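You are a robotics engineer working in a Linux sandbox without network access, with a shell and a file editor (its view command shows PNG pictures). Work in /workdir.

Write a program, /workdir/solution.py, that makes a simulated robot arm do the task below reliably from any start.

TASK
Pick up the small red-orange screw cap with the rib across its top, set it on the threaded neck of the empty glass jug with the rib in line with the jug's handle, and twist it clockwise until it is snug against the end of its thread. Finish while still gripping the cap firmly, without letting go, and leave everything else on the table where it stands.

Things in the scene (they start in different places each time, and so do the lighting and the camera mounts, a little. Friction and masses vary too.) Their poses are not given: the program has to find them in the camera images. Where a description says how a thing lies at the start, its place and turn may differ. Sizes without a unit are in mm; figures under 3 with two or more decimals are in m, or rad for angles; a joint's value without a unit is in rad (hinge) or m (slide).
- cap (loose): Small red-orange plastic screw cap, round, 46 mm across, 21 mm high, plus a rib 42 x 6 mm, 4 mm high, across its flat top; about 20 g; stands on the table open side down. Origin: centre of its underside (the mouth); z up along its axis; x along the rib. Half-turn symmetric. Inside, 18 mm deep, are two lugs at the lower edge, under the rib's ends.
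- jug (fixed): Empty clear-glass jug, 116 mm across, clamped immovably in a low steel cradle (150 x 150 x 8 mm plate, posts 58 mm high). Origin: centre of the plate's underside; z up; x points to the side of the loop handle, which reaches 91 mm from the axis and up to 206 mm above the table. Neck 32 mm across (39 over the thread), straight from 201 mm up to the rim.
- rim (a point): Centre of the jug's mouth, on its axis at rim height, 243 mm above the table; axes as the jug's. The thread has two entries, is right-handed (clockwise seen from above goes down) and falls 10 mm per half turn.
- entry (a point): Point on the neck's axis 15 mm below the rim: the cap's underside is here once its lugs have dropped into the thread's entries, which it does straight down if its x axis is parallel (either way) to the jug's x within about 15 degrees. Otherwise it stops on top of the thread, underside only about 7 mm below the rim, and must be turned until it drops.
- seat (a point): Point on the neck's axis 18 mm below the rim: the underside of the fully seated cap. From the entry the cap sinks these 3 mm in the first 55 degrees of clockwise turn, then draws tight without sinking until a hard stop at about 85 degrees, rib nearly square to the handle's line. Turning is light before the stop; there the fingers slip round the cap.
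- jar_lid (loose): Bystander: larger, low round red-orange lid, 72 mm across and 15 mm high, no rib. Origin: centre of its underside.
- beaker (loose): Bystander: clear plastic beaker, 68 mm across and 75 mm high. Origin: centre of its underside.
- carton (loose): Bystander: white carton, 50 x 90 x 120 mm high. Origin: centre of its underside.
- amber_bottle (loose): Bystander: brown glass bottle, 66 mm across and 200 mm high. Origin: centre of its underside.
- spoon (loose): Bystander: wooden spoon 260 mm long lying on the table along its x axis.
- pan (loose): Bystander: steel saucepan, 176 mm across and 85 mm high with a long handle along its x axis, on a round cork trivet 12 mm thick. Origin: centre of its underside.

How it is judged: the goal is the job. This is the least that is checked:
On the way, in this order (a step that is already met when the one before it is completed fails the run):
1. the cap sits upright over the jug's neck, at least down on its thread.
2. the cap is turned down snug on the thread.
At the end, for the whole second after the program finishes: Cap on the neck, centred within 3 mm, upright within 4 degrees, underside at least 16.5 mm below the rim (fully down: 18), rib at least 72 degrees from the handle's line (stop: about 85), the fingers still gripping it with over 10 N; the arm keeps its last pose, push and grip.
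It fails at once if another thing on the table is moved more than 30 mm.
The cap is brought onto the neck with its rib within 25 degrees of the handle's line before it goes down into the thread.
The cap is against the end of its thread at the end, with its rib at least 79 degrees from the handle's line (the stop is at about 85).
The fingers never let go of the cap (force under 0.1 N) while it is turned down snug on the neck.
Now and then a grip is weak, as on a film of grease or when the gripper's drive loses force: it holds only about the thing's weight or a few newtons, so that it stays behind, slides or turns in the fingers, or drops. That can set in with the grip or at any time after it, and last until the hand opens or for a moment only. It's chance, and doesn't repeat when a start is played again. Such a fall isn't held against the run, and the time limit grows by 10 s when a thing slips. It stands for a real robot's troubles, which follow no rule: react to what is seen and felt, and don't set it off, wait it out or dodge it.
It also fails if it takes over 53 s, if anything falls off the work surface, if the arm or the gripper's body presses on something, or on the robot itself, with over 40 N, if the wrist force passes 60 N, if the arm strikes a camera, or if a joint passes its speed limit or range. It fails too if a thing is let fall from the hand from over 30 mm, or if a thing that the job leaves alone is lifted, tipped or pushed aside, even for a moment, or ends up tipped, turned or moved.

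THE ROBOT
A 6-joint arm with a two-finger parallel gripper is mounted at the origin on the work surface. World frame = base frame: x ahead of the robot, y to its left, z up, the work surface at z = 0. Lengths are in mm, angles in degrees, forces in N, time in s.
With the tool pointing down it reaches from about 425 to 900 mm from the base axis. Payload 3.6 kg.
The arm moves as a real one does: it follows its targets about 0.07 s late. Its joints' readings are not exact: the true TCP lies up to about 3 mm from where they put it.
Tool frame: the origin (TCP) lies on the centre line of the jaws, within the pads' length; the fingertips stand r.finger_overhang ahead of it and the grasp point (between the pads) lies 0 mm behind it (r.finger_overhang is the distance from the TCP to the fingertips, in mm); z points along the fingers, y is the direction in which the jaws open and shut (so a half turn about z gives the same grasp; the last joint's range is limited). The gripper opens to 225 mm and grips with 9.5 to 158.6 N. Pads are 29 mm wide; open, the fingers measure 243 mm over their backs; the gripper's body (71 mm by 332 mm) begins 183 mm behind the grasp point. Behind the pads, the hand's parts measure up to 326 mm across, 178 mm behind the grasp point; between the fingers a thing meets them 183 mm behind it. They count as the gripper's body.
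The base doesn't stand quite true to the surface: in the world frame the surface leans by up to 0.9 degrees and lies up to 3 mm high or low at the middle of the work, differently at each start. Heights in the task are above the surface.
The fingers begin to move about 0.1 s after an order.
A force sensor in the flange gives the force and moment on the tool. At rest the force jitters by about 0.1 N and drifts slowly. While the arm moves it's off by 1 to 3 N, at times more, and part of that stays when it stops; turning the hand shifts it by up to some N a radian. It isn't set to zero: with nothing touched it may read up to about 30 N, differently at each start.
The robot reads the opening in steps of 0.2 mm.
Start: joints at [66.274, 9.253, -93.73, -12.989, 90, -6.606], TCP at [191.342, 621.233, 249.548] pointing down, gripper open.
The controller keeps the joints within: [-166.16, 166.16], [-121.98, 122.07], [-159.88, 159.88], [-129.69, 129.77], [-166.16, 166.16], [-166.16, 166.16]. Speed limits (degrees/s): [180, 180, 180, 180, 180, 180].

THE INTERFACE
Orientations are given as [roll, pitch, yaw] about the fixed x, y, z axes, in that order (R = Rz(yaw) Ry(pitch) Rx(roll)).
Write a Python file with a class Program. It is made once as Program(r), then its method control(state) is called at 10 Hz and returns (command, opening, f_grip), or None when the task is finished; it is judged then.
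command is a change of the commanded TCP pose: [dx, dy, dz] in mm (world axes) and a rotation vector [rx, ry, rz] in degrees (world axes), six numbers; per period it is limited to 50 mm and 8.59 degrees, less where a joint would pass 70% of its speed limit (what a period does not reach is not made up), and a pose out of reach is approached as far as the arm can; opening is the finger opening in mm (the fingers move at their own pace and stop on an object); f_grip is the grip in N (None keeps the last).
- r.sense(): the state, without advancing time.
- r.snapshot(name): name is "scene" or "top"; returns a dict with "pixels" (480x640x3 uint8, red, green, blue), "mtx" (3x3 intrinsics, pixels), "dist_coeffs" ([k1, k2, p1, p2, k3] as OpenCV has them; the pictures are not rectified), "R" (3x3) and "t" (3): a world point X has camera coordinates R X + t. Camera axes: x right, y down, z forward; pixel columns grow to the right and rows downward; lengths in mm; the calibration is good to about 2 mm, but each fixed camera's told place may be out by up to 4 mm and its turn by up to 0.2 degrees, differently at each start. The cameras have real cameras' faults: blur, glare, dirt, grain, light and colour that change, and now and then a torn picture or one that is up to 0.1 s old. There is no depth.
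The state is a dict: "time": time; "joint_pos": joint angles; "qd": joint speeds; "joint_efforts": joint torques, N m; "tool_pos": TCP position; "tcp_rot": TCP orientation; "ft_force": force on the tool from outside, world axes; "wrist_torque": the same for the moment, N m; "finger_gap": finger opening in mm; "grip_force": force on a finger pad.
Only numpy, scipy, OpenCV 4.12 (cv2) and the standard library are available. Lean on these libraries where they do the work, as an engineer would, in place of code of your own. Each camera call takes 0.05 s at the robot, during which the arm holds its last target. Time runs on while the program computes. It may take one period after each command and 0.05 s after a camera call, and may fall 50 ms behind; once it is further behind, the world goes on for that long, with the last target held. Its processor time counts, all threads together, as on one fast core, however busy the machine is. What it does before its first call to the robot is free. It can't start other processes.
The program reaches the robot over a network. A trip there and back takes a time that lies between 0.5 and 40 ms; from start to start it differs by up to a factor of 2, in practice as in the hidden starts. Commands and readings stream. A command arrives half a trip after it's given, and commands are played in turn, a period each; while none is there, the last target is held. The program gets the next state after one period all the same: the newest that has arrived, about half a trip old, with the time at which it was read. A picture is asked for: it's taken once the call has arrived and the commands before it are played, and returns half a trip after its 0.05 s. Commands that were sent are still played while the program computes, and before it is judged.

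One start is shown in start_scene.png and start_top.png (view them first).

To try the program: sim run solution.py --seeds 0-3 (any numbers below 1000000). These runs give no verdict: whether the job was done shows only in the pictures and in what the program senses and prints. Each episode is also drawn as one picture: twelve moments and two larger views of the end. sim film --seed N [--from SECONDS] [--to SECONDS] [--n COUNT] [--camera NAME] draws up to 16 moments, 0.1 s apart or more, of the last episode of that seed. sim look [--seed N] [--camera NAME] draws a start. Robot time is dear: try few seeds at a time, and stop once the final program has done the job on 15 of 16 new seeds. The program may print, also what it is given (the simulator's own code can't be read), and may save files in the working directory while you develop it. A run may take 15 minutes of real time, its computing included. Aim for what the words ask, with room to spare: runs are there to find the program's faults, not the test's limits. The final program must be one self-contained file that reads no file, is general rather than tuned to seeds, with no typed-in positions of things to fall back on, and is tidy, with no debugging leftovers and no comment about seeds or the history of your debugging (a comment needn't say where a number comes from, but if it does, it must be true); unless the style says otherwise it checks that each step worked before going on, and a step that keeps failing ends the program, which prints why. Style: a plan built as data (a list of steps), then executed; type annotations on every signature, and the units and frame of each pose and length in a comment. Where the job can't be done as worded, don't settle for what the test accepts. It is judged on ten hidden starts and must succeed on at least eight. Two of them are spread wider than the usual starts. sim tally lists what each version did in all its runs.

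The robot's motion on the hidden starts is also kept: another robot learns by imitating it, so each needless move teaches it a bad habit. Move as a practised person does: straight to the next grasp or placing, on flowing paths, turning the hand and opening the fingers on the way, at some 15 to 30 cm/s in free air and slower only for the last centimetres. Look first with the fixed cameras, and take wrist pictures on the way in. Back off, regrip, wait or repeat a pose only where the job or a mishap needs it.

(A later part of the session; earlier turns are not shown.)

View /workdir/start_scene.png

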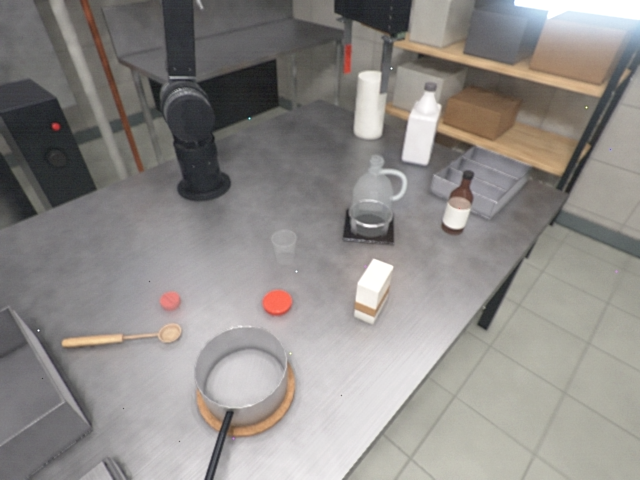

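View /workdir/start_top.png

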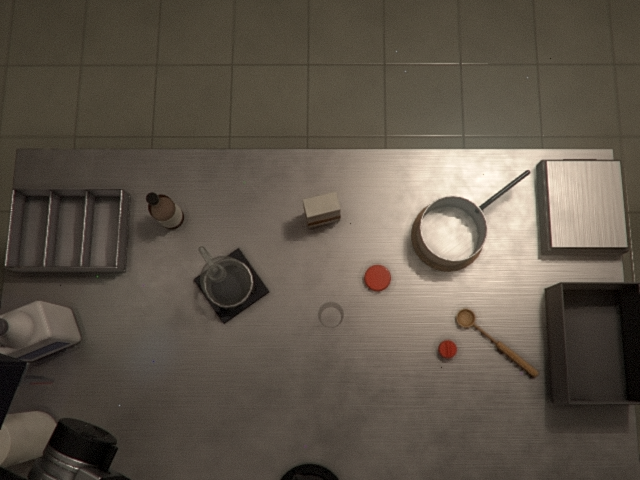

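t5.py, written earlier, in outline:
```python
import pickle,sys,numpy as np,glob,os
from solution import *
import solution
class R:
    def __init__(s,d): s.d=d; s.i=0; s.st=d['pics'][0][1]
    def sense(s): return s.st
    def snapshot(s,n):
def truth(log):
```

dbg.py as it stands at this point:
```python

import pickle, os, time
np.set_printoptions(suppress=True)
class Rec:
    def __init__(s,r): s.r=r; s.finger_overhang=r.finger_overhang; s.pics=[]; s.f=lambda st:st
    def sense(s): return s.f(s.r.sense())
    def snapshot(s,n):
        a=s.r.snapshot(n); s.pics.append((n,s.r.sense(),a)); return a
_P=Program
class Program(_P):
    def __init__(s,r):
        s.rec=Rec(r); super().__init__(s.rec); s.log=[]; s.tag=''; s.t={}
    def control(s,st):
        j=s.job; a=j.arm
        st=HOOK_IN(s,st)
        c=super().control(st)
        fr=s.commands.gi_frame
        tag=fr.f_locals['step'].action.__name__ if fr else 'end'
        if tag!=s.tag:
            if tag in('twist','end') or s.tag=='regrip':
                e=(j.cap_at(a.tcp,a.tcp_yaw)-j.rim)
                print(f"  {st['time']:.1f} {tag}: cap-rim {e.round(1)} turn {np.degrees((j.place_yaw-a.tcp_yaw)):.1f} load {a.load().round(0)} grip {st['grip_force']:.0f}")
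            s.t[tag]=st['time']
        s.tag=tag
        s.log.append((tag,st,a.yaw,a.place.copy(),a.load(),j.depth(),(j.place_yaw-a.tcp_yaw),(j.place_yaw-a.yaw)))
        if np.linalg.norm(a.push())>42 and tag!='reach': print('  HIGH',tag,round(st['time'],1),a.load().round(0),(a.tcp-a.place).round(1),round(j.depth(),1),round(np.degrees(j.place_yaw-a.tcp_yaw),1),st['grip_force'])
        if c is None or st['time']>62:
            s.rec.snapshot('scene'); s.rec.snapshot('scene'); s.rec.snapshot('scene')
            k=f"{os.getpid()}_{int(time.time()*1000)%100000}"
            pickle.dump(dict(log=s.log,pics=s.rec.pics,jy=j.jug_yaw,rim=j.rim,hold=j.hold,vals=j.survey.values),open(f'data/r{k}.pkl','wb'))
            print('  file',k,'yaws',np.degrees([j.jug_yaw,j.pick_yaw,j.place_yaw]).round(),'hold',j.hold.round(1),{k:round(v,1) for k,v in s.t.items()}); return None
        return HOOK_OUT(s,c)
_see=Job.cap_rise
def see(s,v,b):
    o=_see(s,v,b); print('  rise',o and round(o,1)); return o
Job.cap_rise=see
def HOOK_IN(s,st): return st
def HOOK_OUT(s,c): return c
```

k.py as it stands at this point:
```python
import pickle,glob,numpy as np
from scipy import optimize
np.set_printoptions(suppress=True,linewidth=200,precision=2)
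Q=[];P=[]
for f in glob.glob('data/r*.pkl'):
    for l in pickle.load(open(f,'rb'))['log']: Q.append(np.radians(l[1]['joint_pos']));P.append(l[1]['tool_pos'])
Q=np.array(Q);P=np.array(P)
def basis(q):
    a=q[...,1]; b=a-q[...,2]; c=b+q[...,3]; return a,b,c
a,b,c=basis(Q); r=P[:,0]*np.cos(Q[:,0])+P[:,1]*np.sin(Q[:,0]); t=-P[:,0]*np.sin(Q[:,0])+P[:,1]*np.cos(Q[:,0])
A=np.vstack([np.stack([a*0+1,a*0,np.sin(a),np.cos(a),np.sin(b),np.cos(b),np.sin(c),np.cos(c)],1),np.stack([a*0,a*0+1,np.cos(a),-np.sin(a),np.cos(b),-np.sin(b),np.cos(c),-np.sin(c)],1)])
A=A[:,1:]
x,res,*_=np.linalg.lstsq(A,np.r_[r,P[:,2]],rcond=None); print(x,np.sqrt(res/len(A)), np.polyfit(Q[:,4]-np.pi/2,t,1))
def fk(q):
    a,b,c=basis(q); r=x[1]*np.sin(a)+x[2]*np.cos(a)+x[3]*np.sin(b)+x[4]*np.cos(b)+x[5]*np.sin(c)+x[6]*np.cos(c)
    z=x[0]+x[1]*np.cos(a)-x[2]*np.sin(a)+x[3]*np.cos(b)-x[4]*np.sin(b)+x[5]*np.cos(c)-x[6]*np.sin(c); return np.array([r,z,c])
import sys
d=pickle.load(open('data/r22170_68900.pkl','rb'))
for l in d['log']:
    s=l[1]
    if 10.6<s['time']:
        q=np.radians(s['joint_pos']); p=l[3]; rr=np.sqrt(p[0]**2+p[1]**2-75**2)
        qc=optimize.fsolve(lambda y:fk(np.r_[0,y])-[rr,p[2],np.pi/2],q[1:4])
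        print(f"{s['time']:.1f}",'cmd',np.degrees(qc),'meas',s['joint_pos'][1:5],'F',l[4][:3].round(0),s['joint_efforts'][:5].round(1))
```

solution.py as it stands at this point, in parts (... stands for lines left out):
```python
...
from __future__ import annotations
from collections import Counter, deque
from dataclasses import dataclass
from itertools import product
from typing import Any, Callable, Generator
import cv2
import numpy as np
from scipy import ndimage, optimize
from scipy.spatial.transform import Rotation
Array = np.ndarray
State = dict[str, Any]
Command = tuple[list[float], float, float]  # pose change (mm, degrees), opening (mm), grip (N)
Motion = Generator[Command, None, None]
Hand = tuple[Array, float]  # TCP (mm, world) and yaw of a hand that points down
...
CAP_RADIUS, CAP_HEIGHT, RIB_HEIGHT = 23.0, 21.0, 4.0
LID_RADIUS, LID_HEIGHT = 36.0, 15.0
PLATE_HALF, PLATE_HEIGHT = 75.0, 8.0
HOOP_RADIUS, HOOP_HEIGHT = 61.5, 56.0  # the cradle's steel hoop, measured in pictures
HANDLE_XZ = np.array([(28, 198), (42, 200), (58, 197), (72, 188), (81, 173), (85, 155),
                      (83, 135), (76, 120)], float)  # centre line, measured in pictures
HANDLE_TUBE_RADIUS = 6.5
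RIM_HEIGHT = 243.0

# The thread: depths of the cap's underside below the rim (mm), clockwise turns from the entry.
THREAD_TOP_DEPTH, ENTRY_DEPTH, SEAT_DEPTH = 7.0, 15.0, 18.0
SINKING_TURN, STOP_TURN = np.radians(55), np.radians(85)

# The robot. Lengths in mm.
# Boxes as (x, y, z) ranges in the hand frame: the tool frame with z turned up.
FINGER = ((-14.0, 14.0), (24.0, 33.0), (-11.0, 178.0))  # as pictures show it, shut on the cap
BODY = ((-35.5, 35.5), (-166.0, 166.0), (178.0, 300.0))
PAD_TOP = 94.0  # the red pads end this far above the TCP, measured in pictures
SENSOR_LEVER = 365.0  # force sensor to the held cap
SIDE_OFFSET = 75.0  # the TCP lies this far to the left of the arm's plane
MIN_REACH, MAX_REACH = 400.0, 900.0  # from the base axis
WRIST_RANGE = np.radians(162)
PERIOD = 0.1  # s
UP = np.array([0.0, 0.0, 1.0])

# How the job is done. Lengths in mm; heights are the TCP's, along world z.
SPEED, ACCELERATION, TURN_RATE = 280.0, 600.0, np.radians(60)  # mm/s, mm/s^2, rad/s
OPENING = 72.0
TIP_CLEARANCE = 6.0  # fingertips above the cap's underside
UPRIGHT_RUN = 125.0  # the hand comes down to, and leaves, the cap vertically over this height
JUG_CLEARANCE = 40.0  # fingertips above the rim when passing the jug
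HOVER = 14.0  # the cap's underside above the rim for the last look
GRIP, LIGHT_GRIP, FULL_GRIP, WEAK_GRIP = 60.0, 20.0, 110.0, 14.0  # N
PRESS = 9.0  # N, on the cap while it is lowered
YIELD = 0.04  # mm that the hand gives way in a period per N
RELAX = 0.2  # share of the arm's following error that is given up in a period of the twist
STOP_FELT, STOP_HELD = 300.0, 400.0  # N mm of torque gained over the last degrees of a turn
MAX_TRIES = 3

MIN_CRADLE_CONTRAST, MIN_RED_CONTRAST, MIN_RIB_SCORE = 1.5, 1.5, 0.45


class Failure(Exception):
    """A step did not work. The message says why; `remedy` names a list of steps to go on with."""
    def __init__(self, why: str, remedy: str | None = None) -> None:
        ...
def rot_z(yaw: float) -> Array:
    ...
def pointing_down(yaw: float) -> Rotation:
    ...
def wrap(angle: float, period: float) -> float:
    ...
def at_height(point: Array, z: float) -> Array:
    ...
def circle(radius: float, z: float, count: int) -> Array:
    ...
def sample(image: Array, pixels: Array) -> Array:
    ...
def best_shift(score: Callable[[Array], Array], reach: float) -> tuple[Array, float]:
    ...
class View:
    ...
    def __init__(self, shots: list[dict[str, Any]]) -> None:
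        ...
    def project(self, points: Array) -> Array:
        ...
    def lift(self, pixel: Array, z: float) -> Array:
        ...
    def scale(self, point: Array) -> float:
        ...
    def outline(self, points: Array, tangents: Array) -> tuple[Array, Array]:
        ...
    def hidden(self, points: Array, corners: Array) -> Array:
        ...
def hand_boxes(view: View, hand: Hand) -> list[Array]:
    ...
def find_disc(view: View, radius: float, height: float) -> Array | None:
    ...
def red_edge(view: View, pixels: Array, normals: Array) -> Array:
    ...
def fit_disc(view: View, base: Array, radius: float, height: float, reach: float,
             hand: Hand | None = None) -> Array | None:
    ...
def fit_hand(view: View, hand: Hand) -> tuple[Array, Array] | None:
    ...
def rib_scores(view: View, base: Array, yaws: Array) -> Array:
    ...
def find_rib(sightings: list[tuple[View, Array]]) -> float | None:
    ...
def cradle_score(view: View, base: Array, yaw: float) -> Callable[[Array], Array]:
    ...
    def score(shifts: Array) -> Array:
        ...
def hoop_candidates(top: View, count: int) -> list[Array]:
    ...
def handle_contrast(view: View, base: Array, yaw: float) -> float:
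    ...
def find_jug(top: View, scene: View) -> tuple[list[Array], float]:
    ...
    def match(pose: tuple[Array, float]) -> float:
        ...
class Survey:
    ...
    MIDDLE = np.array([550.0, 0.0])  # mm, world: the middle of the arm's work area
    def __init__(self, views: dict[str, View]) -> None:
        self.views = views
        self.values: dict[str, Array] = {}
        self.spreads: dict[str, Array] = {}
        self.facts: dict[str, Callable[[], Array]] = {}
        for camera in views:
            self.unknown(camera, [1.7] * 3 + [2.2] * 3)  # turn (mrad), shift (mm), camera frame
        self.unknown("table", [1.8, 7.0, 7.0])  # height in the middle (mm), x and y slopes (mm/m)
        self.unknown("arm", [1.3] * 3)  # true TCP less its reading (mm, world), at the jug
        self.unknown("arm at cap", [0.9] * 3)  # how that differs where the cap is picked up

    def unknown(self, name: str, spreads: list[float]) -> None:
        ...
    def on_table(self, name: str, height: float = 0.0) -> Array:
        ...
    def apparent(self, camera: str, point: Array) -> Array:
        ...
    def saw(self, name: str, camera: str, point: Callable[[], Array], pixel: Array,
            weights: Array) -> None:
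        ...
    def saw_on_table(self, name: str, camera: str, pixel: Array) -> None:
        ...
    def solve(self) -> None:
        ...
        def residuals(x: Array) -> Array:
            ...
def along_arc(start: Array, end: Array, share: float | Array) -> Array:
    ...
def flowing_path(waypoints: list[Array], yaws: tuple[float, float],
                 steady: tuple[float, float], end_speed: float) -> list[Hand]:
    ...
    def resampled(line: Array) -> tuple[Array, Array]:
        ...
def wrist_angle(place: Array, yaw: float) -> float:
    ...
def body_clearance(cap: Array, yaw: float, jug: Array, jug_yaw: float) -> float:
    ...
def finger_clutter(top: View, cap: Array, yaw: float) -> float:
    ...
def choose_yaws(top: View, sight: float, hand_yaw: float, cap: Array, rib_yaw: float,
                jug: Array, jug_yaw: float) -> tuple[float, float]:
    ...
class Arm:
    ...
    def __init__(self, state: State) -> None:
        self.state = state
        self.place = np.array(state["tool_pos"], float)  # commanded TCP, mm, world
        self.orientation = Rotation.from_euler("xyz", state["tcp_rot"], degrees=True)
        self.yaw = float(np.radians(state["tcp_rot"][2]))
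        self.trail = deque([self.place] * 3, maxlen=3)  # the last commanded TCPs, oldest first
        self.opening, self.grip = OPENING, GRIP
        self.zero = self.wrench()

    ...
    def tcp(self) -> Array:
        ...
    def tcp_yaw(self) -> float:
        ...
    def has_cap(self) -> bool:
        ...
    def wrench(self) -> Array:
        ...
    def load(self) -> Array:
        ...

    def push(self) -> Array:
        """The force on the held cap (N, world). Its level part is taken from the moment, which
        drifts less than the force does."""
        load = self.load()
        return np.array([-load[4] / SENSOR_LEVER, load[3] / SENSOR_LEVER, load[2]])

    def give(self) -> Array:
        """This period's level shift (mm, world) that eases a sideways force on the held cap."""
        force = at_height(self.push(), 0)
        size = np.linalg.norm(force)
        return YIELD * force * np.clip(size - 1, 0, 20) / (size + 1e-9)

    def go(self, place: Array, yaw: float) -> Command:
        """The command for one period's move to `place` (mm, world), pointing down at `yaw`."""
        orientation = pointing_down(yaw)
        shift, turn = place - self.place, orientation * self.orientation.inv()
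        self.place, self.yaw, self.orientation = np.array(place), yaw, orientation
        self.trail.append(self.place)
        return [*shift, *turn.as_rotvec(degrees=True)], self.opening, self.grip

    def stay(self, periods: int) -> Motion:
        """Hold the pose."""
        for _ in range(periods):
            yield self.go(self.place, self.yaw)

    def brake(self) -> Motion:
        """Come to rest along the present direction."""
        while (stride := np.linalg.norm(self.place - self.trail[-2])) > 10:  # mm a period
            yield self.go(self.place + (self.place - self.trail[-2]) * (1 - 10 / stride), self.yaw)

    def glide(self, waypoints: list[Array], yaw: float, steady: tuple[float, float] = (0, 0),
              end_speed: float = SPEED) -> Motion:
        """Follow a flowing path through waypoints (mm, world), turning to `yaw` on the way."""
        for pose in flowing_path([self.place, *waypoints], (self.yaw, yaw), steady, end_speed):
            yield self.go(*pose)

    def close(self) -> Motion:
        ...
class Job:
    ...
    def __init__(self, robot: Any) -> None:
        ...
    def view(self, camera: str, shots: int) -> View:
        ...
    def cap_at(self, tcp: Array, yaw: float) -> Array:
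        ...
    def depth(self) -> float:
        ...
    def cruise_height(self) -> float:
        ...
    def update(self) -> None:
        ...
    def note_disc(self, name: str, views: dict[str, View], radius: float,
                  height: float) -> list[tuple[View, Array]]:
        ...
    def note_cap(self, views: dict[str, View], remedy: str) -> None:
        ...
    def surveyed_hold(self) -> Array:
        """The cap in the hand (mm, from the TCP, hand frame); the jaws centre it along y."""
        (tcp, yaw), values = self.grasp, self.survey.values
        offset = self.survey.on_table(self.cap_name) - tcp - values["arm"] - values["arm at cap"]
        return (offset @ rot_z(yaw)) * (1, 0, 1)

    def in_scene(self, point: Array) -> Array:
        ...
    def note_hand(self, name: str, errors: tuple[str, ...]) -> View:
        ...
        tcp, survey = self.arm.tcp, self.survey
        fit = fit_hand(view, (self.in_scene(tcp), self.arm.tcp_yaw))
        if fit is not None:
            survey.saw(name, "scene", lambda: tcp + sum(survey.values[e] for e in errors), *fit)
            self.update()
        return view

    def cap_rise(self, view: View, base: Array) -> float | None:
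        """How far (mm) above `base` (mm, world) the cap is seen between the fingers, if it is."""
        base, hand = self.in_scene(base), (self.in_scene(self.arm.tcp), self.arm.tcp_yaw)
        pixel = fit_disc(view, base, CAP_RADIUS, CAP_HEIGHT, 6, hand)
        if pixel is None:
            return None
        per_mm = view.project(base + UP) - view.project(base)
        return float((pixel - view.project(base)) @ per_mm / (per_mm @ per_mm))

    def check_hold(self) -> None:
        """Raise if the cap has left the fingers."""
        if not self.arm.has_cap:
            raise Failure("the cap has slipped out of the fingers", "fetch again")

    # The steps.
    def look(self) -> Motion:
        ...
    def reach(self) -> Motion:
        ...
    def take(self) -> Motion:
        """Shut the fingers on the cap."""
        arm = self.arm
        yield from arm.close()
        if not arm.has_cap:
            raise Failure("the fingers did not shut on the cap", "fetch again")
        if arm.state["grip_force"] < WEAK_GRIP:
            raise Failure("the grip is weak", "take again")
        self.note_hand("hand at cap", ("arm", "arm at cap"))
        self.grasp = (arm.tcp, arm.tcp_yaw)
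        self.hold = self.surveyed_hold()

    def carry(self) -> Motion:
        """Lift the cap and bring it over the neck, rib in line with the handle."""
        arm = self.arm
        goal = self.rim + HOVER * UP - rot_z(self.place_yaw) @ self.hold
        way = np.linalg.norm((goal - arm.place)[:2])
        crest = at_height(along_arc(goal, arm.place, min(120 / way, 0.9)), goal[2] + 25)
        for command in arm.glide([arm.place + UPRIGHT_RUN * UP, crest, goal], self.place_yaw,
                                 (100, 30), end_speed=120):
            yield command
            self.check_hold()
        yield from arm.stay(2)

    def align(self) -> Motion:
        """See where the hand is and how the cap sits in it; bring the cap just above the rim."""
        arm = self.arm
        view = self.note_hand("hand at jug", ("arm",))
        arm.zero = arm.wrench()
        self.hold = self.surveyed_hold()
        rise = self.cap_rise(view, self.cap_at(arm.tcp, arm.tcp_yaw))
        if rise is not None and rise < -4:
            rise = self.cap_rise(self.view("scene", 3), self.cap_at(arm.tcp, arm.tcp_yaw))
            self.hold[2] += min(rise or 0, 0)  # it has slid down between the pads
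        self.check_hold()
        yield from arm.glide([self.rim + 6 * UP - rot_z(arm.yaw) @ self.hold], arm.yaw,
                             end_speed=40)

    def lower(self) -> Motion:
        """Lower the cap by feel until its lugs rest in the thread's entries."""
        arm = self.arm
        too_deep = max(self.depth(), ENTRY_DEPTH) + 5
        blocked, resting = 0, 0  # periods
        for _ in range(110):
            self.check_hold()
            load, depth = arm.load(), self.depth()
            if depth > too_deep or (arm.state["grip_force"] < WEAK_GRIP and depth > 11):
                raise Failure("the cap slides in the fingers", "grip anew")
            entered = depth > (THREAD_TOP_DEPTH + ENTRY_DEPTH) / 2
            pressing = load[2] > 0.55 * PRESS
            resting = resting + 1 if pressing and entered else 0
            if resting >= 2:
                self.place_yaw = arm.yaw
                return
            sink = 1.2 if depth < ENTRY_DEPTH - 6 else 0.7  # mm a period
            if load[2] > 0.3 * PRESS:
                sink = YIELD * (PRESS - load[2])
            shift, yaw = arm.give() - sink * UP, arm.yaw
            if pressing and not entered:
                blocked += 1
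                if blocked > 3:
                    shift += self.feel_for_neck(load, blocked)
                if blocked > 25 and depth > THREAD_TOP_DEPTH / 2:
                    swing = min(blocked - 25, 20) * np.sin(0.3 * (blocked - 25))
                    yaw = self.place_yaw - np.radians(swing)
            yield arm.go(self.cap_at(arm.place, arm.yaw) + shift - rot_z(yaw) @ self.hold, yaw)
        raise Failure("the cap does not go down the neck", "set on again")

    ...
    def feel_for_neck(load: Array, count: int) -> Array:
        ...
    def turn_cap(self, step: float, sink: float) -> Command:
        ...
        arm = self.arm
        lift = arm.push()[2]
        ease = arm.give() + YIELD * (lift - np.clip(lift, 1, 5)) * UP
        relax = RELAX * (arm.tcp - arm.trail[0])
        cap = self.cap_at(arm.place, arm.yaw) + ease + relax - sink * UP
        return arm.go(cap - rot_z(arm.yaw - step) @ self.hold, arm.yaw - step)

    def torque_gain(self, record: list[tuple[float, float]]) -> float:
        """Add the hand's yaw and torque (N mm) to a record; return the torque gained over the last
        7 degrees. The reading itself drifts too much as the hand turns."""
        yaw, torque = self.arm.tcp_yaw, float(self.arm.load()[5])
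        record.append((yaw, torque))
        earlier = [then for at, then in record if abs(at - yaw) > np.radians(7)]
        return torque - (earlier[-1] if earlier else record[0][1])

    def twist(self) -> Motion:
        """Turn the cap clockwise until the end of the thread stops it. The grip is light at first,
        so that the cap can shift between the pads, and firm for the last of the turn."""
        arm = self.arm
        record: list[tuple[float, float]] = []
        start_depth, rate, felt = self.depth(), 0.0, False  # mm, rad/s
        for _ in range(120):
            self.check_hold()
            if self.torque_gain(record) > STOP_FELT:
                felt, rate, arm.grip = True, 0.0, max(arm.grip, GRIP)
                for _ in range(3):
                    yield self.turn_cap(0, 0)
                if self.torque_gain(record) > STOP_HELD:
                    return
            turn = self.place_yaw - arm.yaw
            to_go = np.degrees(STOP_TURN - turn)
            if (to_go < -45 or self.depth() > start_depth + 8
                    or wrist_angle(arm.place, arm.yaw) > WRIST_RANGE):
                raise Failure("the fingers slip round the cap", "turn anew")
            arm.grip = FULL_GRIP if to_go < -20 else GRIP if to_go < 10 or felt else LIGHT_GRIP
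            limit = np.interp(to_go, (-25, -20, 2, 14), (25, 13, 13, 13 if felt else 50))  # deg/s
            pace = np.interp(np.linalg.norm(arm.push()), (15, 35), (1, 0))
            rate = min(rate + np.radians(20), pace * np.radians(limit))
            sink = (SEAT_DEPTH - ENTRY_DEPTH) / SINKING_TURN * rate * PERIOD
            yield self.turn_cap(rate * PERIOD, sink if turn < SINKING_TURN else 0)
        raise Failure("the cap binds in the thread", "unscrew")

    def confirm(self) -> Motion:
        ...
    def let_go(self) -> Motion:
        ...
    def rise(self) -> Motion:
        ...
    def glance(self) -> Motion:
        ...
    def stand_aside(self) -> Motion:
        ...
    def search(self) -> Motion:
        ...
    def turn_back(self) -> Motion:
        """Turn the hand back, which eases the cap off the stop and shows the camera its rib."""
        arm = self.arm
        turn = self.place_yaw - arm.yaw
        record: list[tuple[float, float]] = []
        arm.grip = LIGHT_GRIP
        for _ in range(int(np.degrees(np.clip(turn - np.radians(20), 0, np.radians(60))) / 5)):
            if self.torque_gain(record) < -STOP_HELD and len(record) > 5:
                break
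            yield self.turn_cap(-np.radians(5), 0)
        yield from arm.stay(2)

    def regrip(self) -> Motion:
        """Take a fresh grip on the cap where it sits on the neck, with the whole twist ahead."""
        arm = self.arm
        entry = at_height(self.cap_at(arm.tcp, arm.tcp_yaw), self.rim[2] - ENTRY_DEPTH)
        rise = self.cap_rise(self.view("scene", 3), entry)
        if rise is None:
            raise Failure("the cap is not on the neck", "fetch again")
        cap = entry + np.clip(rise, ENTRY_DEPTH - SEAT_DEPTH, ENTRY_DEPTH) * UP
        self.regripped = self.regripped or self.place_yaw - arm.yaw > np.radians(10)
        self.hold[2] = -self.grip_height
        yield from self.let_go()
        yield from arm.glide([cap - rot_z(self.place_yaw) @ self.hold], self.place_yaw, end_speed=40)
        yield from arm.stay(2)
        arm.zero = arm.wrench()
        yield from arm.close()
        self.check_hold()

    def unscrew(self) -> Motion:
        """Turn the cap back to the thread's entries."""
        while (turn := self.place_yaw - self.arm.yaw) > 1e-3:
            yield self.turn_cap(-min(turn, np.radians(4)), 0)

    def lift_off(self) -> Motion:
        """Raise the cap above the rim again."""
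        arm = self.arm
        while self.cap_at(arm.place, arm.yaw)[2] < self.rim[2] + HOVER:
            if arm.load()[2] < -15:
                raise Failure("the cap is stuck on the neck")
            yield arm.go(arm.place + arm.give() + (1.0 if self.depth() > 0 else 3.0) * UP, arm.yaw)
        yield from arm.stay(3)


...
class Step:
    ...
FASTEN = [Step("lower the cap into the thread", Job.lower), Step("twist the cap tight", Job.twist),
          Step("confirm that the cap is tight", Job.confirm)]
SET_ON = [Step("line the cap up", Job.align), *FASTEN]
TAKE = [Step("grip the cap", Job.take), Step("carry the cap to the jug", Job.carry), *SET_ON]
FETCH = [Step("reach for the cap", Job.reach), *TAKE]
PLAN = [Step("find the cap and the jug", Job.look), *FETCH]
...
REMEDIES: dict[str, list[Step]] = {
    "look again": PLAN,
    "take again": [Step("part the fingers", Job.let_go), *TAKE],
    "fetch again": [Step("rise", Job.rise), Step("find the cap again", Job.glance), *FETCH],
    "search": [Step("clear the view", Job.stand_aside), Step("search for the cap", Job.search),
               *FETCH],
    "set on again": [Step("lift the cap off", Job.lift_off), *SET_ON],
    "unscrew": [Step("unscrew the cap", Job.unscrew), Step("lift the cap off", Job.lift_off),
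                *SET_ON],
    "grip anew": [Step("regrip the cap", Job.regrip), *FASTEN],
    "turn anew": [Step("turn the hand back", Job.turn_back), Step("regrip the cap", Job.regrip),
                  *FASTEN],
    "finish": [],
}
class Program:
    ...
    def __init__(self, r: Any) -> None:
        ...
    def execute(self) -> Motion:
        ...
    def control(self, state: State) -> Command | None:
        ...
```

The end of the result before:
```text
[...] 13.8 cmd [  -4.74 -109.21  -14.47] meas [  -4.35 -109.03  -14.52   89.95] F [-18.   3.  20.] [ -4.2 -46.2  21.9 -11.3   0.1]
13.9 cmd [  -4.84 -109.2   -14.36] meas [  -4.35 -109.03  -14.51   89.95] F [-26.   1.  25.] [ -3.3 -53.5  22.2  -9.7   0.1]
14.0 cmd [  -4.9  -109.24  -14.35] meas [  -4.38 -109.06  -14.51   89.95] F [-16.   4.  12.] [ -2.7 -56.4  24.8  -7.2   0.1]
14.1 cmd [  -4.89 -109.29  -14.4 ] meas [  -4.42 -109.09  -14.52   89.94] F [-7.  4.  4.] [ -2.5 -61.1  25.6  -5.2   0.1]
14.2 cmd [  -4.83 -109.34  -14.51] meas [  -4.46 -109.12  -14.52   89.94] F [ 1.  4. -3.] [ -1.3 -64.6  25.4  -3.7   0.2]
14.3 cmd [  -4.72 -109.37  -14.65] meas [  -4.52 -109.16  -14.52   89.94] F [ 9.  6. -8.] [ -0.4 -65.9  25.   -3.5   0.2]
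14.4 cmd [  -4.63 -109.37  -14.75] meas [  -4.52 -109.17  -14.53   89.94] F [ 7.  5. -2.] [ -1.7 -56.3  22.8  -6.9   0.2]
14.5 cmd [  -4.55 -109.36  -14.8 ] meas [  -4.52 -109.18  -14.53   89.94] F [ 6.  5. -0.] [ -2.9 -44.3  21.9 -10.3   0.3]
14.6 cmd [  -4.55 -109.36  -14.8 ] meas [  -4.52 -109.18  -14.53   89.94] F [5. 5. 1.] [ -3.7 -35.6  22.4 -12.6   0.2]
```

```bash
cd /workdir; python3 - <<'E'
exec(open('ed.py').read())
rep("SIDE_OFFSET = 75.0  # the TCP lies this far to the left of the arm's plane\n",'''# The next three are fitted to the arm's readings, with the hand pointing down.
SIDE_OFFSET = 75.0  # the TCP lies this far to the left of the arm's plane
SHOULDER_HEIGHT = 280.0  # of joint 2's axis
WRIST_OUT, WRIST_DOWN = 241.0, 377.0  # the TCP from joint 4's axis; joint 5's is as high
''')
rep("YIELD = 0.04  # mm that the hand gives way in a period per N\nRELAX = 0.2  # share of the arm's following error that is given up in a period of the twist\n","NUDGE = 12.0  # N, sideways on a cap that has to be slid into place\nYIELD = 0.045  # mm that the hand gives way in a period per N\n")
rep("        self.trail = deque([self.place] * 3, maxlen=3)  # the last commanded TCPs, oldest first\n","        self.stride = np.zeros(3)  # the last commanded shift, mm, world\n        self.tilt = np.zeros(3)  # commanded lean from pointing down, rotation vector, world\n")
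rep("    def give(self)","    def stay(self",'''    def give_way(self, force: Array) -> Array:
        """Let joints 2, 4 and 5 each turn a little with a force (N, world) on the cap. Leans the
        hand accordingly and returns the TCP's shift (mm, world). A straight shift would not do:
        joint 2 sticks, and the other joints' share of the move would then add to the force."""
        out, side, _ = rot_z(np.radians(self.state["joint_pos"][0])).T
        shift = np.zeros(3)
        for axis, lever in ((side, self.place - SHOULDER_HEIGHT * UP),
                            (side, WRIST_OUT * out - WRIST_DOWN * UP), (out, -WRIST_DOWN * UP)):
            way = np.cross(axis, lever)
            turn = YIELD * np.clip(force @ way / np.linalg.norm(way), -20, 20) / np.linalg.norm(way)
            shift += turn * way
            self.tilt = self.tilt + turn * axis
        self.tilt = np.clip(self.tilt, -MAX_TILT, MAX_TILT)
        return shift

    def go(self, place: Array, yaw: float) -> Command:
        """The command for one period's move to `place` (mm, world) and `yaw`."""
        orientation = Rotation.from_rotvec(self.tilt) * pointing_down(yaw)
        self.stride, turn = place - self.place, orientation * self.orientation.inv()
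        self.place, self.yaw, self.orientation = np.array(place), yaw, orientation
        return [*self.stride, *turn.as_rotvec(degrees=True)], self.opening, self.grip

''')
rep("WRIST_RANGE = np.radians(162)\n","WRIST_RANGE = np.radians(162)\n")
rep("MAX_TRIES = 3","MAX_TILT = np.radians(1.0)  # that giving way may put on the hand\nMAX_TRIES = 3")
rep("        while (stride :=","\n    def glide",'''        while (length := np.linalg.norm(self.stride)) > 10:  # mm a period
            yield self.go(self.place + self.stride * (1 - 10 / length), self.yaw)
''')
rep('''        for pose in flowing_path(''','''        self.tilt = np.zeros(3)
        for pose in flowing_path(''')
rep("    def cap_rise(","    def check_hold",'''    def see_cap(self, view: View, base: Array) -> tuple[Array, Array, float] | None:
        """Look between the fingers for the cap, near `base` (mm, world). Returns its pixel, the
        picture's scale upward (px per mm) and how much higher (mm) than `base` it appears."""
        base, hand = self.in_scene(base), (self.in_scene(self.arm.tcp), self.arm.tcp_yaw)
        pixel = fit_disc(view, base, CAP_RADIUS, CAP_HEIGHT, 6, hand)
        if pixel is None:
            return None
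        upward = view.project(base + UP) - view.project(base)
        return pixel, upward, float((pixel - view.project(base)) @ upward / (upward @ upward))

''')
rep("        rise = self.cap_rise(view, self.cap_at(arm.tcp, arm.tcp_yaw))\n","        self.check_hold()\n        yield from arm.glide([self.rim + 6",'''        tcp, axes, survey = arm.tcp, rot_z(arm.tcp_yaw), self.survey
        seen = self.see_cap(view, tcp + axes @ self.hold)
        if seen is not None and seen[2] < -5.5:
            self.hold[2] += seen[2]  # it has slid down between the pads
        elif seen is not None and seen[2] < 9:
            pixel, upward, _ = seen
            survey.saw("held cap", "scene",
                       lambda: tcp + survey.values["arm"] + axes @ self.surveyed_hold(),
                       pixel, upward[None] / np.linalg.norm(upward) / 0.45)
            self.update()
            self.hold = self.surveyed_hold()
''')
rep('''        rise = self.cap_rise(self.view("scene", 3), entry)
        if rise is None:''','''        seen = self.see_cap(self.view("scene", 3), entry)
        if seen is None:''')
rep("np.clip(rise, ENTRY_DEPTH","np.clip(seen[2], ENTRY_DEPTH")
rep('''        self.note_hand("hand at cap", ("arm", "arm at cap"))
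''','''        self.survey.facts.pop("held cap in scene", None)
        self.note_hand("hand at cap", ("arm", "arm at cap"))
''')
rep("    def lower(self)","    def torque_gain",'''    def move_cap(self, force: Array, sink: float = 0.0, turn: float = 0.0) -> Command:
        """Give way to a force (N, world), sink (mm) and turn clockwise about the cap's axis."""
        arm = self.arm
        cap = self.cap_at(arm.place, arm.yaw) + arm.give_way(force) - sink * UP
        return arm.go(cap - rot_z(arm.yaw - turn) @ self.hold, arm.yaw - turn)

    def turn_cap(self, turn: float, sink: float = 0.0) -> Command:
        """Turn the cap clockwise and sink it (mm) under a light push, easing any other load."""
        force = self.arm.push()
        return self.move_cap(force - np.clip(force, (-1, -1, 1), (1, 1, 5)), sink, turn)

    def check_grip_on_neck(self, deepest: float) -> None:
        """Raise if the cap is gone, or if the hand has sunk past `deepest` (mm) without it."""
        self.check_hold()
        weak = self.arm.state["grip_force"] < WEAK_GRIP and self.depth() > ENTERED_DEPTH
        if weak or self.depth() > deepest:
            raise Failure("the cap slides in the fingers", "grip anew")

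    def sink_until_stopped(self, deepest: float) -> Motion:
        """Lower the cap, letting the neck guide it, until it rests on something."""
        depths: deque[float] = deque(maxlen=3)  # mm, over the last periods of pressing
        for _ in range(70):
            self.check_grip_on_neck(deepest)
            force, depth = self.arm.push(), self.depth()
            if force[2] < 0.55 * PRESS:
                depths.clear()
            else:
                depths.append(depth)
                if len(depths) >= 2 and depth > ENTRY_DEPTH - 1:
                    return
                if len(depths) == 3 and depth - depths[0] < 0.25:
                    return
            sink = (1.2 if depth < ENTRY_DEPTH - 6 else 0.7) * max(1 - force[2] / PRESS, 0) ** 2
            yield self.move_cap(force - np.clip(force, (-1, -1, -np.inf), (1, 1, PRESS + 3)),
                                np.clip(sink, 0.15 * (force[2] < PRESS), 1.2))

    def slide(self, target: Array, yaw: float, deepest: float) -> Motion:
        """Push the resting cap toward a TCP place (mm, world) and yaw, until it gets there, meets
        the neck's side or drops."""
        arm, start_depth = self.arm, self.depth()
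        way = at_height(target - arm.tcp, 0)
        way /= np.linalg.norm(way) + 1e-9
        for period in range(25):
            self.check_grip_on_neck(deepest)
            force = arm.push()
            walled = period > 3 and force @ way < -0.75 * NUDGE
            if walled or (target - arm.tcp) @ way < 0 or self.depth() > start_depth + 1.5:
                return
            turn = np.clip(arm.yaw - yaw, -np.radians(3), np.radians(3))
            yield self.move_cap(force + NUDGE * way - 0.8 * PRESS * UP, turn=turn)

    def slides(self) -> list[tuple[Array, float]]:
        """Where to push a cap that has stopped short: TCP places (mm, world) with yaws."""
        load = self.arm.load()
        toward_neck = np.array([-load[4] - SENSOR_LEVER * load[0],  # the side that bears the load
                                load[3] - SENSOR_LEVER * load[1], 0])
        if self.depth() < THREAD_TOP_DEPTH / 2:  # on the rim: all round
            way = toward_neck / (np.linalg.norm(toward_neck) + 1e-9)
            moves = [(rot_z(turn) @ way, 0.0) for turn in np.radians([0, 90, 180, 270])]
        else:  # on the thread: the lugs centre it along the rib, so sweep across the rib
            way = rot_z(self.jug_yaw)[:, 1]
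            pushed = self.arm.push() @ way
            way = way * np.copysign(1, pushed if abs(pushed) > 2.5 else toward_neck @ way)
            moves = [(way * side, turn) for side, turn in
                     zip((1, -1, 1, -1), np.radians([0, 0, 10, -10]))]
        return [(self.arm.tcp + 4.5 * way, self.place_yaw - turn) for way, turn in moves]

    def lower(self) -> Motion:
        """Lower the cap by feel until its lugs rest in the thread's entries."""
        deepest = max(self.depth(), ENTRY_DEPTH) + 5
        for _ in range(3):
            yield from self.sink_until_stopped(deepest)
            resting = self.depth()
            if resting > ENTERED_DEPTH:
                return
            for target, yaw in self.slides():
                yield from self.slide(target, yaw, deepest)
                if self.depth() > resting + 1.5:
                    break
            else:
                break
        raise Failure("the cap does not go down the neck", "set on again")

''')
rep("SINKING_TURN, STOP_TURN","ENTERED_DEPTH = (THREAD_TOP_DEPTH + ENTRY_DEPTH) / 2\nSINKING_TURN, STOP_TURN")
rep("yield self.turn_cap(0, 0)","yield self.turn_cap(0)")
rep("self.turn_cap(-np.radians(5), 0)","self.turn_cap(-np.radians(5))")
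rep("self.turn_cap(-min(turn, np.radians(4)), 0)","self.turn_cap(-min(turn, np.radians(4)))")
rep("            yield arm.go(arm.place + arm.give() + (1.0 if self.depth() > 0 else 3.0) * UP, arm.yaw)\n","            yield self.move_cap(at_height(arm.push(), 0), sink=-1.2 if self.depth() > 0 else -3)\n        yield from arm.glide([arm.place], self.place_yaw)\n")
d=open('dbg.py').read()
d=d.replace("Job.cap_rise","Job.see_cap").replace("o and round(o,1)","o and round(o[2],1)").replace("def HOOK_IN",'''_sl=Job.slide
def sl(s,t,y,d):
    a=s.arm; p=a.tcp; t0=a.state['time']; d0=s.depth()
    yield from _sl(s,t,y,d)
    print(f"  slide {t0:.1f}-{a.state['time']:.1f} depth {d0:.1f}->{s.depth():.1f}",((t-p)@rot_z(s.jug_yaw))[:2].round(1),((a.tcp-p)@rot_z(s.jug_yaw))[:2].round(1))
Job.slide=sl
def HOOK_IN''').replace("grip {st['grip_force']:.0f}\"","grip {st['grip_force']:.0f} tilt {np.degrees(a.tilt[:2]).round(1)}\"")
open('dbg.py','w').write(d)
E
cat > t6.py <<'E'
from t5 import *
def ev(show=False):
  E_=[]
  for f in sorted(glob.glob('data/r*.pkl')+glob.glob('old/r*.pkl'),key=os.path.getmtime):
    d=pickle.load(open(f,'rb')); r=R(d); j=Job(r); log=d['log']; tags=[l[0] for l in log]
    n=len(d['pics']); old=f.startswith('old')
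    if 'twist' not in tags or n!=(10 if old else 11): continue
    list(j.look()); p0,y0,p1,y1=truth(log); es=[]
    def err():
        j.hold=j.surveyed_hold(); es.append(np.r_[(j.cap_at(p0,y0)-j.rim)[:2],j.cap_at(p1,y1)-j.rim+18*UP])
    st=log[tags.index('carry')][1] if old else d['pics'][6][1]; j.grasp=(st['tool_pos'],np.radians(st['tcp_rot'][2])); j.arm.yaw=j.pick_yaw; err()
    if not old: j.note_hand("hand at cap", ("arm", "arm at cap"))
    j.arm.yaw=j.place_yaw; i=r.i; v=j.note_hand("hand at jug",("arm",)); err(); a=j.see_cap(v,j.cap_at(j.arm.tcp,j.arm.tcp_yaw))
    lat=(a[0]-v.project(j.in_scene(j.cap_at(j.arm.tcp,j.arm.tcp_yaw))))[0]
    r.i=i; j.check_hold=lambda:0; next(j.align()); err(); E_.append(es)
    Rv=rot_z(np.arctan2(*(v.eye-j.rim)[1::-1]))[:2,:2]
    for e in es: e[:2]=e[:2]@Rv; e[2:4]=e[2:4]@Rv
    print(f,*es,round(a[2],1),round(lat,1))
  E_=np.array(E_); print(E_.mean(0),'\n',E_.std(0))
ev()
E
python3 t6.py
```

```text
old/r9385_81585.pkl [-0.4 -0.2 -1.8 -1.8  0.1] [ 0.4 -0.8 -1.4 -4.   0.1] [ 0.4 -0.9 -1.3 -3.8  0. ] -0.3 0.1
old/r9380_81595.pkl [ 2.6 -0.2  1.8 -0.5 -1.1] [ 1.6  0.7  1.4  2.2 -1.1] [ 1.5  0.6  1.2  1.9 -0.5] 1.3 -0.2
old/r9379_83618.pkl [ 5.2  1.   4.1 -3.6 -1.9] [ 2.5  1.8  1.7  0.1 -1.9] [-0.2  1.1 -0.8  0.8 -1.1] 3.2 -0.1
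old/r13165_5202.pkl [ 2.3 -1.5  1.  -5.1  2. ] [ 1.8 -0.4  1.2 -2.4  1.8] [ 1.4  0.4  1.5 -0.3  1.7] 0.1 0.2
old/r13168_11879.pkl [ 1.2  1.2  2.4  1.8 -0.9] [ 1.   3.1  1.7  1.2 -0.7] [-0.   2.8  0.6  0.6  0.4] 3.1 -0.4
old/r13949_35209.pkl [-3.1 -2.  -2.2  0.5  2. ] [-3.5 -1.  -2.   3.2  1.7] [-2.5 -0.8 -1.2  2.9  1.1] -1.6 -0.1
old/r14260_38577.pkl [ 3.7  0.2  2.7 -4.3 -1. ] [ 2.3  1.   2.  -1.6 -1. ] [ 0.3  0.8  0.  -1.5 -0.6] 2.6 -0.9
old/r14263_44521.pkl [ 3.9 -2.9  4.9 -2.3 -0.5] [ 5.8  0.8  5.  -1.2 -0.6] [ 4.3 -0.2  3.3 -2.4  1.3] 4.5 -0.2
old/r15153_65259.pkl [ 2.2  4.3  0.   0.2 -0.9] [-0.5  0.6 -1.4 -0.9 -0.5] [-0.8  0.5 -1.8 -1.1 -0.2] 0.8 -1.0
data/r21191_49934.pkl [ 2.5 -1.3  0.4 -4.6  2. ] [ 2.  -0.4  1.7  0.1  1.4] [ 2.  -0.4  1.7  0.2  1.6] 0.6 0.2
data/r21188_50874.pkl [ 2.2  1.   1.6  1.5 -1.6] [ 2.6  2.4  1.7  1.8 -1.6] [ 1.3  1.8  0.2  0.6 -0.3] 3.5 -0.3
data/r21189_51286.pkl [ 1.2  1.7  0.  -1.3 -0.8] [ 1.5  2.9  0.1 -0.7 -1.4] [ 1.1  2.6 -0.7 -1.8 -0. ] 2.9 -0.6
data/r21190_54019.pkl [ 5.5  4.4  2.3 -0.9 -0.2] [ 4.8  2.6  4.1  1.7 -0.2] [ 4.   2.   2.4 -0.6  2.7] 5.9 -0.5
data/r22170_68900.pkl [ 4.2 -0.1  3.4 -3.3  0.2] [ 2.9  0.8  2.7 -0.5  0.2] [ 2.7  0.7  2.5 -0.7  0.2] 0.4 -0.8
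data/r22146_76775.pkl [-2.7 -1.4 -3.1  1.4  1.6] [-3.3 -0.1 -3.   4.   1.4] [-2.4 -0.1 -2.2  3.8  0.8] -1.6 -0.1
[[ 2.   0.3  1.2 -1.5 -0.1]
 [ 1.5  0.9  1.   0.2 -0.2]
 [ 0.9  0.7  0.4 -0.1  0.5]] 
 [[2.4 2.  2.2 2.2 1.3]
 [2.4 1.3 2.1 2.1 1.2]
 [1.9 1.1 1.6 1.9 1. ]]
```

```bash
cd /workdir; cat solution.py dbg.py > dev.py; sim run dev.py --seeds 6-13 | grep -v drawn
```

```text
seed 6: ran (22.32 s, 0.21 s of it while the program computed)
  peaks (forces smoothed over 0.04 s; joint_speed as a share of its limit): {'wrist_N': 31.15, 'joint_speed': 0.28}
  printed:
      rise 5.7
      slide 12.6-14.0 depth 5.2->4.9 [-0.   4.5] [0.3 1.6]
      slide 14.0-15.4 depth 4.9->6.7 [-0.3 -6.1] [ 0.2 -5.4]
      slide 15.9-16.9 depth 8.2->9.9 [-0.   4.5] [0.4 1.2]
      17.8 twist: cap-rim [  3.1  -1.5 -12.6] turn -0.0 load [   -3.    -6.    11. -2166.  1207.   -46.] grip 60 tilt [ 0.  -0.4]
    The cap is tight on the jug.
      20.7 end: cap-rim [  1.1  -2.1 -15.7] turn 86.3 load [   0.    4.    5. 1251. 1472. -276.] grip 60 tilt [-0.2 -0.6]
      file 26318_14764 yaws [-11. 105. 145.] hold [  2.2  -0.  -13.5] {'reach': 0.0, 'take': 6.2, 'carry': 6.6, 'align': 9.8, 'lower': 10.3, 'twist': 17.8, 'end': 20.7}
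seed 7: ran (16.92 s, 0.22 s of it while the program computed)
  peaks (forces smoothed over 0.04 s; joint_speed as a share of its limit): {'wrist_N': 26.03, 'joint_speed': 0.3}
  printed:
      rise 0.6
      slide 10.3-11.3 depth 5.4->7.4 [-0.  -4.5] [ 0.6 -3.5]
      12.4 twist: cap-rim [  0.4  -2.5 -13.1] turn 0.0 load [ -2.   0.  14.  34. 753. -45.] grip 60 tilt [-0.2 -0.2]
    The cap is tight on the jug.
      15.3 end: cap-rim [  0.7  -2.3 -17.3] turn 91.0 load [  -1.    1.    4.  805. 1121.  418.] grip 60 tilt [ 0.1 -0.7]
      file 26319_5052 yaws [-25. 140. 140.] hold [  3.1  -0.  -16.2] {'reach': 0.0, 'take': 5.4, 'carry': 5.8, 'align': 8.5, 'lower': 8.9, 'twist': 12.4, 'end': 15.3}
seed 8: ran (17.67 s, 0.19 s of it while the program computed)
  peaks (forces smoothed over 0.04 s; joint_speed as a share of its limit): {'wrist_N': 54.95, 'joint_speed': 0.47}
  printed:
      rise -1.8
    lower the cap into the thread: the cap slides in the fingers; next: grip anew.
      rise 3.1
      13.1 lower: cap-rim [  0.3   0.4 -11.4] turn 0.1 load [  0.  -0.   0. -18.   2.   3.] grip 60 tilt [0. 0.]
      13.5 twist: cap-rim [  1.1   0.6 -11.5] turn 0.1 load [  -6.   -2.   15. -660. 2378.    6.] grip 60 tilt [ 0. -0.]
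    confirm that the cap is tight: the cap jams before the end of the thread; next: unscrew.
    Giving up: could not lift the cap off: the cap is stuck on the neck.
      16.1 end: cap-rim [  0.8  -0.4 -12. ] turn 0.3 load [   26.     7.   -27.  2958. -9091.    80.] grip 60 tilt [ 0.1 -0.6]
      file 26322_9717 yaws [ 27.  50. -24.] hold [ -0.9   0.  -17. ] {'reach': 0.0, 'take': 6.0, 'carry': 6.4, 'align': 9.5, 'lower': 13.1, 'regrip': 11.7, 'twist': 13.5, 'unscrew': 14.6, 'lift_off': 15.5, 'end': 16.1}
seed 9: ran (15.85 s, 0.23 s of it while the program computed)
  peaks (forces smoothed over 0.04 s; joint_speed as a share of its limit): {'wrist_N': 36.26, 'joint_speed': 0.45}
  printed:
      rise 2.6
      11.2 twist: cap-rim [  1.    0.3 -15.6] turn 0.0 load [ -2.   1.   9. 116. 866. -18.] grip 60 tilt [ 0.  -0.1]
    The cap is tight on the jug.
      14.3 end: cap-rim [  0.2  -0.2 -19.5] turn 89.8 load [  -7.    3.    9. -103. 2533.  489.] grip 60 tilt [ 0.2 -0.1]
      file 26326_997 yaws [ 25.  40. -28.] hold [ -1.9  -0.  -16.6] {'reach': 0.0, 'take': 4.8, 'carry': 5.2, 'align': 7.8, 'lower': 8.3, 'twist': 11.2, 'end': 14.3}
seed 10: ran (29.91 s, 0.24 s of it while the program computed)
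  peaks (forces smoothed over 0.04 s; joint_speed as a share of its limit): {'wrist_N': 26.01, 'joint_speed': 0.38}
  printed:
    carry the cap to the jug: the cap has slipped out of the fingers; next: fetch again.
      rise 4.2
      slide 15.7-16.4 depth 6.6->8.5 [-0.  -4.5] [ 0.6 -2.2]
      17.9 twist: cap-rim [  2.   -3.  -13.9] turn 0.0 load [ -0.   0.  10. 295. 338. -52.] grip 60 tilt [-0.2 -0.4]
    twist the cap tight: the fingers slip round the cap; next: turn anew.
      rise 1.1
      26.6 lower: cap-rim [  2.   -2.7 -15. ] turn -0.0 load [  0.  -0.  -4.  80. 104.   3.] grip 60 tilt [0. 0.]
      27.3 twist: cap-rim [  2.6  -2.6 -16.4] turn -0.0 load [ -22.    0.   15.  100. 7826.  -44.] grip 60 tilt [0.  0.3]
    The cap is tight on the jug.
      28.3 end: cap-rim [  3.2  -3.9 -17. ] turn 30.4 load [    0.    -5.     1. -2419.  -132.  1050.] grip 60 tilt [-0.2  0.3]
      file 27076_87031 yaws [-32.  95. 136.] hold [ -0.6   0.  -17. ] {'reach': 8.1, 'take': 9.6, 'carry': 10.0, 'rise': 7.0, 'align': 13.1, 'lower': 26.6, 'twist': 27.3, 'turn_back': 22.6, 'regrip': 23.9, 'end': 28.3}
seed 11: ran (16.22 s, 0.21 s of it while the program computed)
  peaks (forces smoothed over 0.04 s; joint_speed as a share of its limit): {'wrist_N': 25.88, 'joint_speed': 0.29}
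  printed:
      rise 1.6
      11.7 twist: cap-rim [  0.5   0.3 -15.2] turn 0.0 load [ -10.   -2.   16. -682. 3611.  -13.] grip 60 tilt [ 0. -0.]
    The cap is tight on the jug.
      14.6 end: cap-rim [ -1.   -0.6 -18.8] turn 90.1 load [    3.    -4.    -5.  -978. -2009.  1044.] grip 60 tilt [0.3 0. ]
      file 27233_34493 yaws [-43.  70. 150.] hold [  3.4  -0.  -17.2] {'reach': 0.0, 'take': 5.3, 'carry': 5.7, 'align': 8.6, 'lower': 9.0, 'twist': 11.7, 'end': 14.6}
seed 12: ran (16.43 s, 0.25 s of it while the program computed)
  peaks (forces smoothed over 0.04 s; joint_speed as a share of its limit): {'wrist_N': 33.4, 'joint_speed': 0.34}
  printed:
      rise 0.5
      10.5 twist: cap-rim [ -0.2  -0.1 -14.6] turn -0.0 load [  -12.    -5.    15. -1977.  4602.   -42.] grip 60 tilt [-0.2  0.1]
    The cap is tight on the jug.
      14.9 end: cap-rim [ -4.4  -1.3 -17.8] turn 92.9 load [   2.    7.    1. 1415. -954.  607.] grip 60 tilt [-0.2  0.5]
      file 27451_46410 yaws [-29. 130. 144.] hold [ -0.5   0.  -17.2] {'reach': 0.0, 'take': 4.8, 'carry': 5.2, 'align': 7.6, 'lower': 8.1, 'twist': 10.5, 'end': 14.9}
seed 13: ran (17.89 s, 0.2 s of it while the program computed)
  peaks (forces smoothed over 0.04 s; joint_speed as a share of its limit): {'wrist_N': 24.93, 'joint_speed': 0.35}
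  printed:
      rise 1.3
      slide 10.1-11.1 depth 6.5->8.2 [-0.  -4.5] [ 0.7 -3.9]
      slide 11.6-12.6 depth 9.5->11.1 [0.  4.5] [0.7 2. ]
      13.4 twist: cap-rim [  2.5  -0.8 -14. ] turn 0.1 load [   -2.   -10.    12. -3401.   924.  -106.] grip 60 tilt [-0.2 -0.3]
    The cap is tight on the jug.
      16.3 end: cap-rim [  1.9  -1.6 -17.1] turn 90.0 load [  -6.    7.    5. 1225. 2583. -864.] grip 60 tilt [-0.2 -0.7]
      file 27814_52486 yaws [-22. 145. 147.] hold [  1.4   0.  -16.8] {'reach': 0.0, 'take': 5.0, 'carry': 5.3, 'align': 7.8, 'lower': 8.3, 'twist': 13.4, 'end': 16.3}
8 run
```

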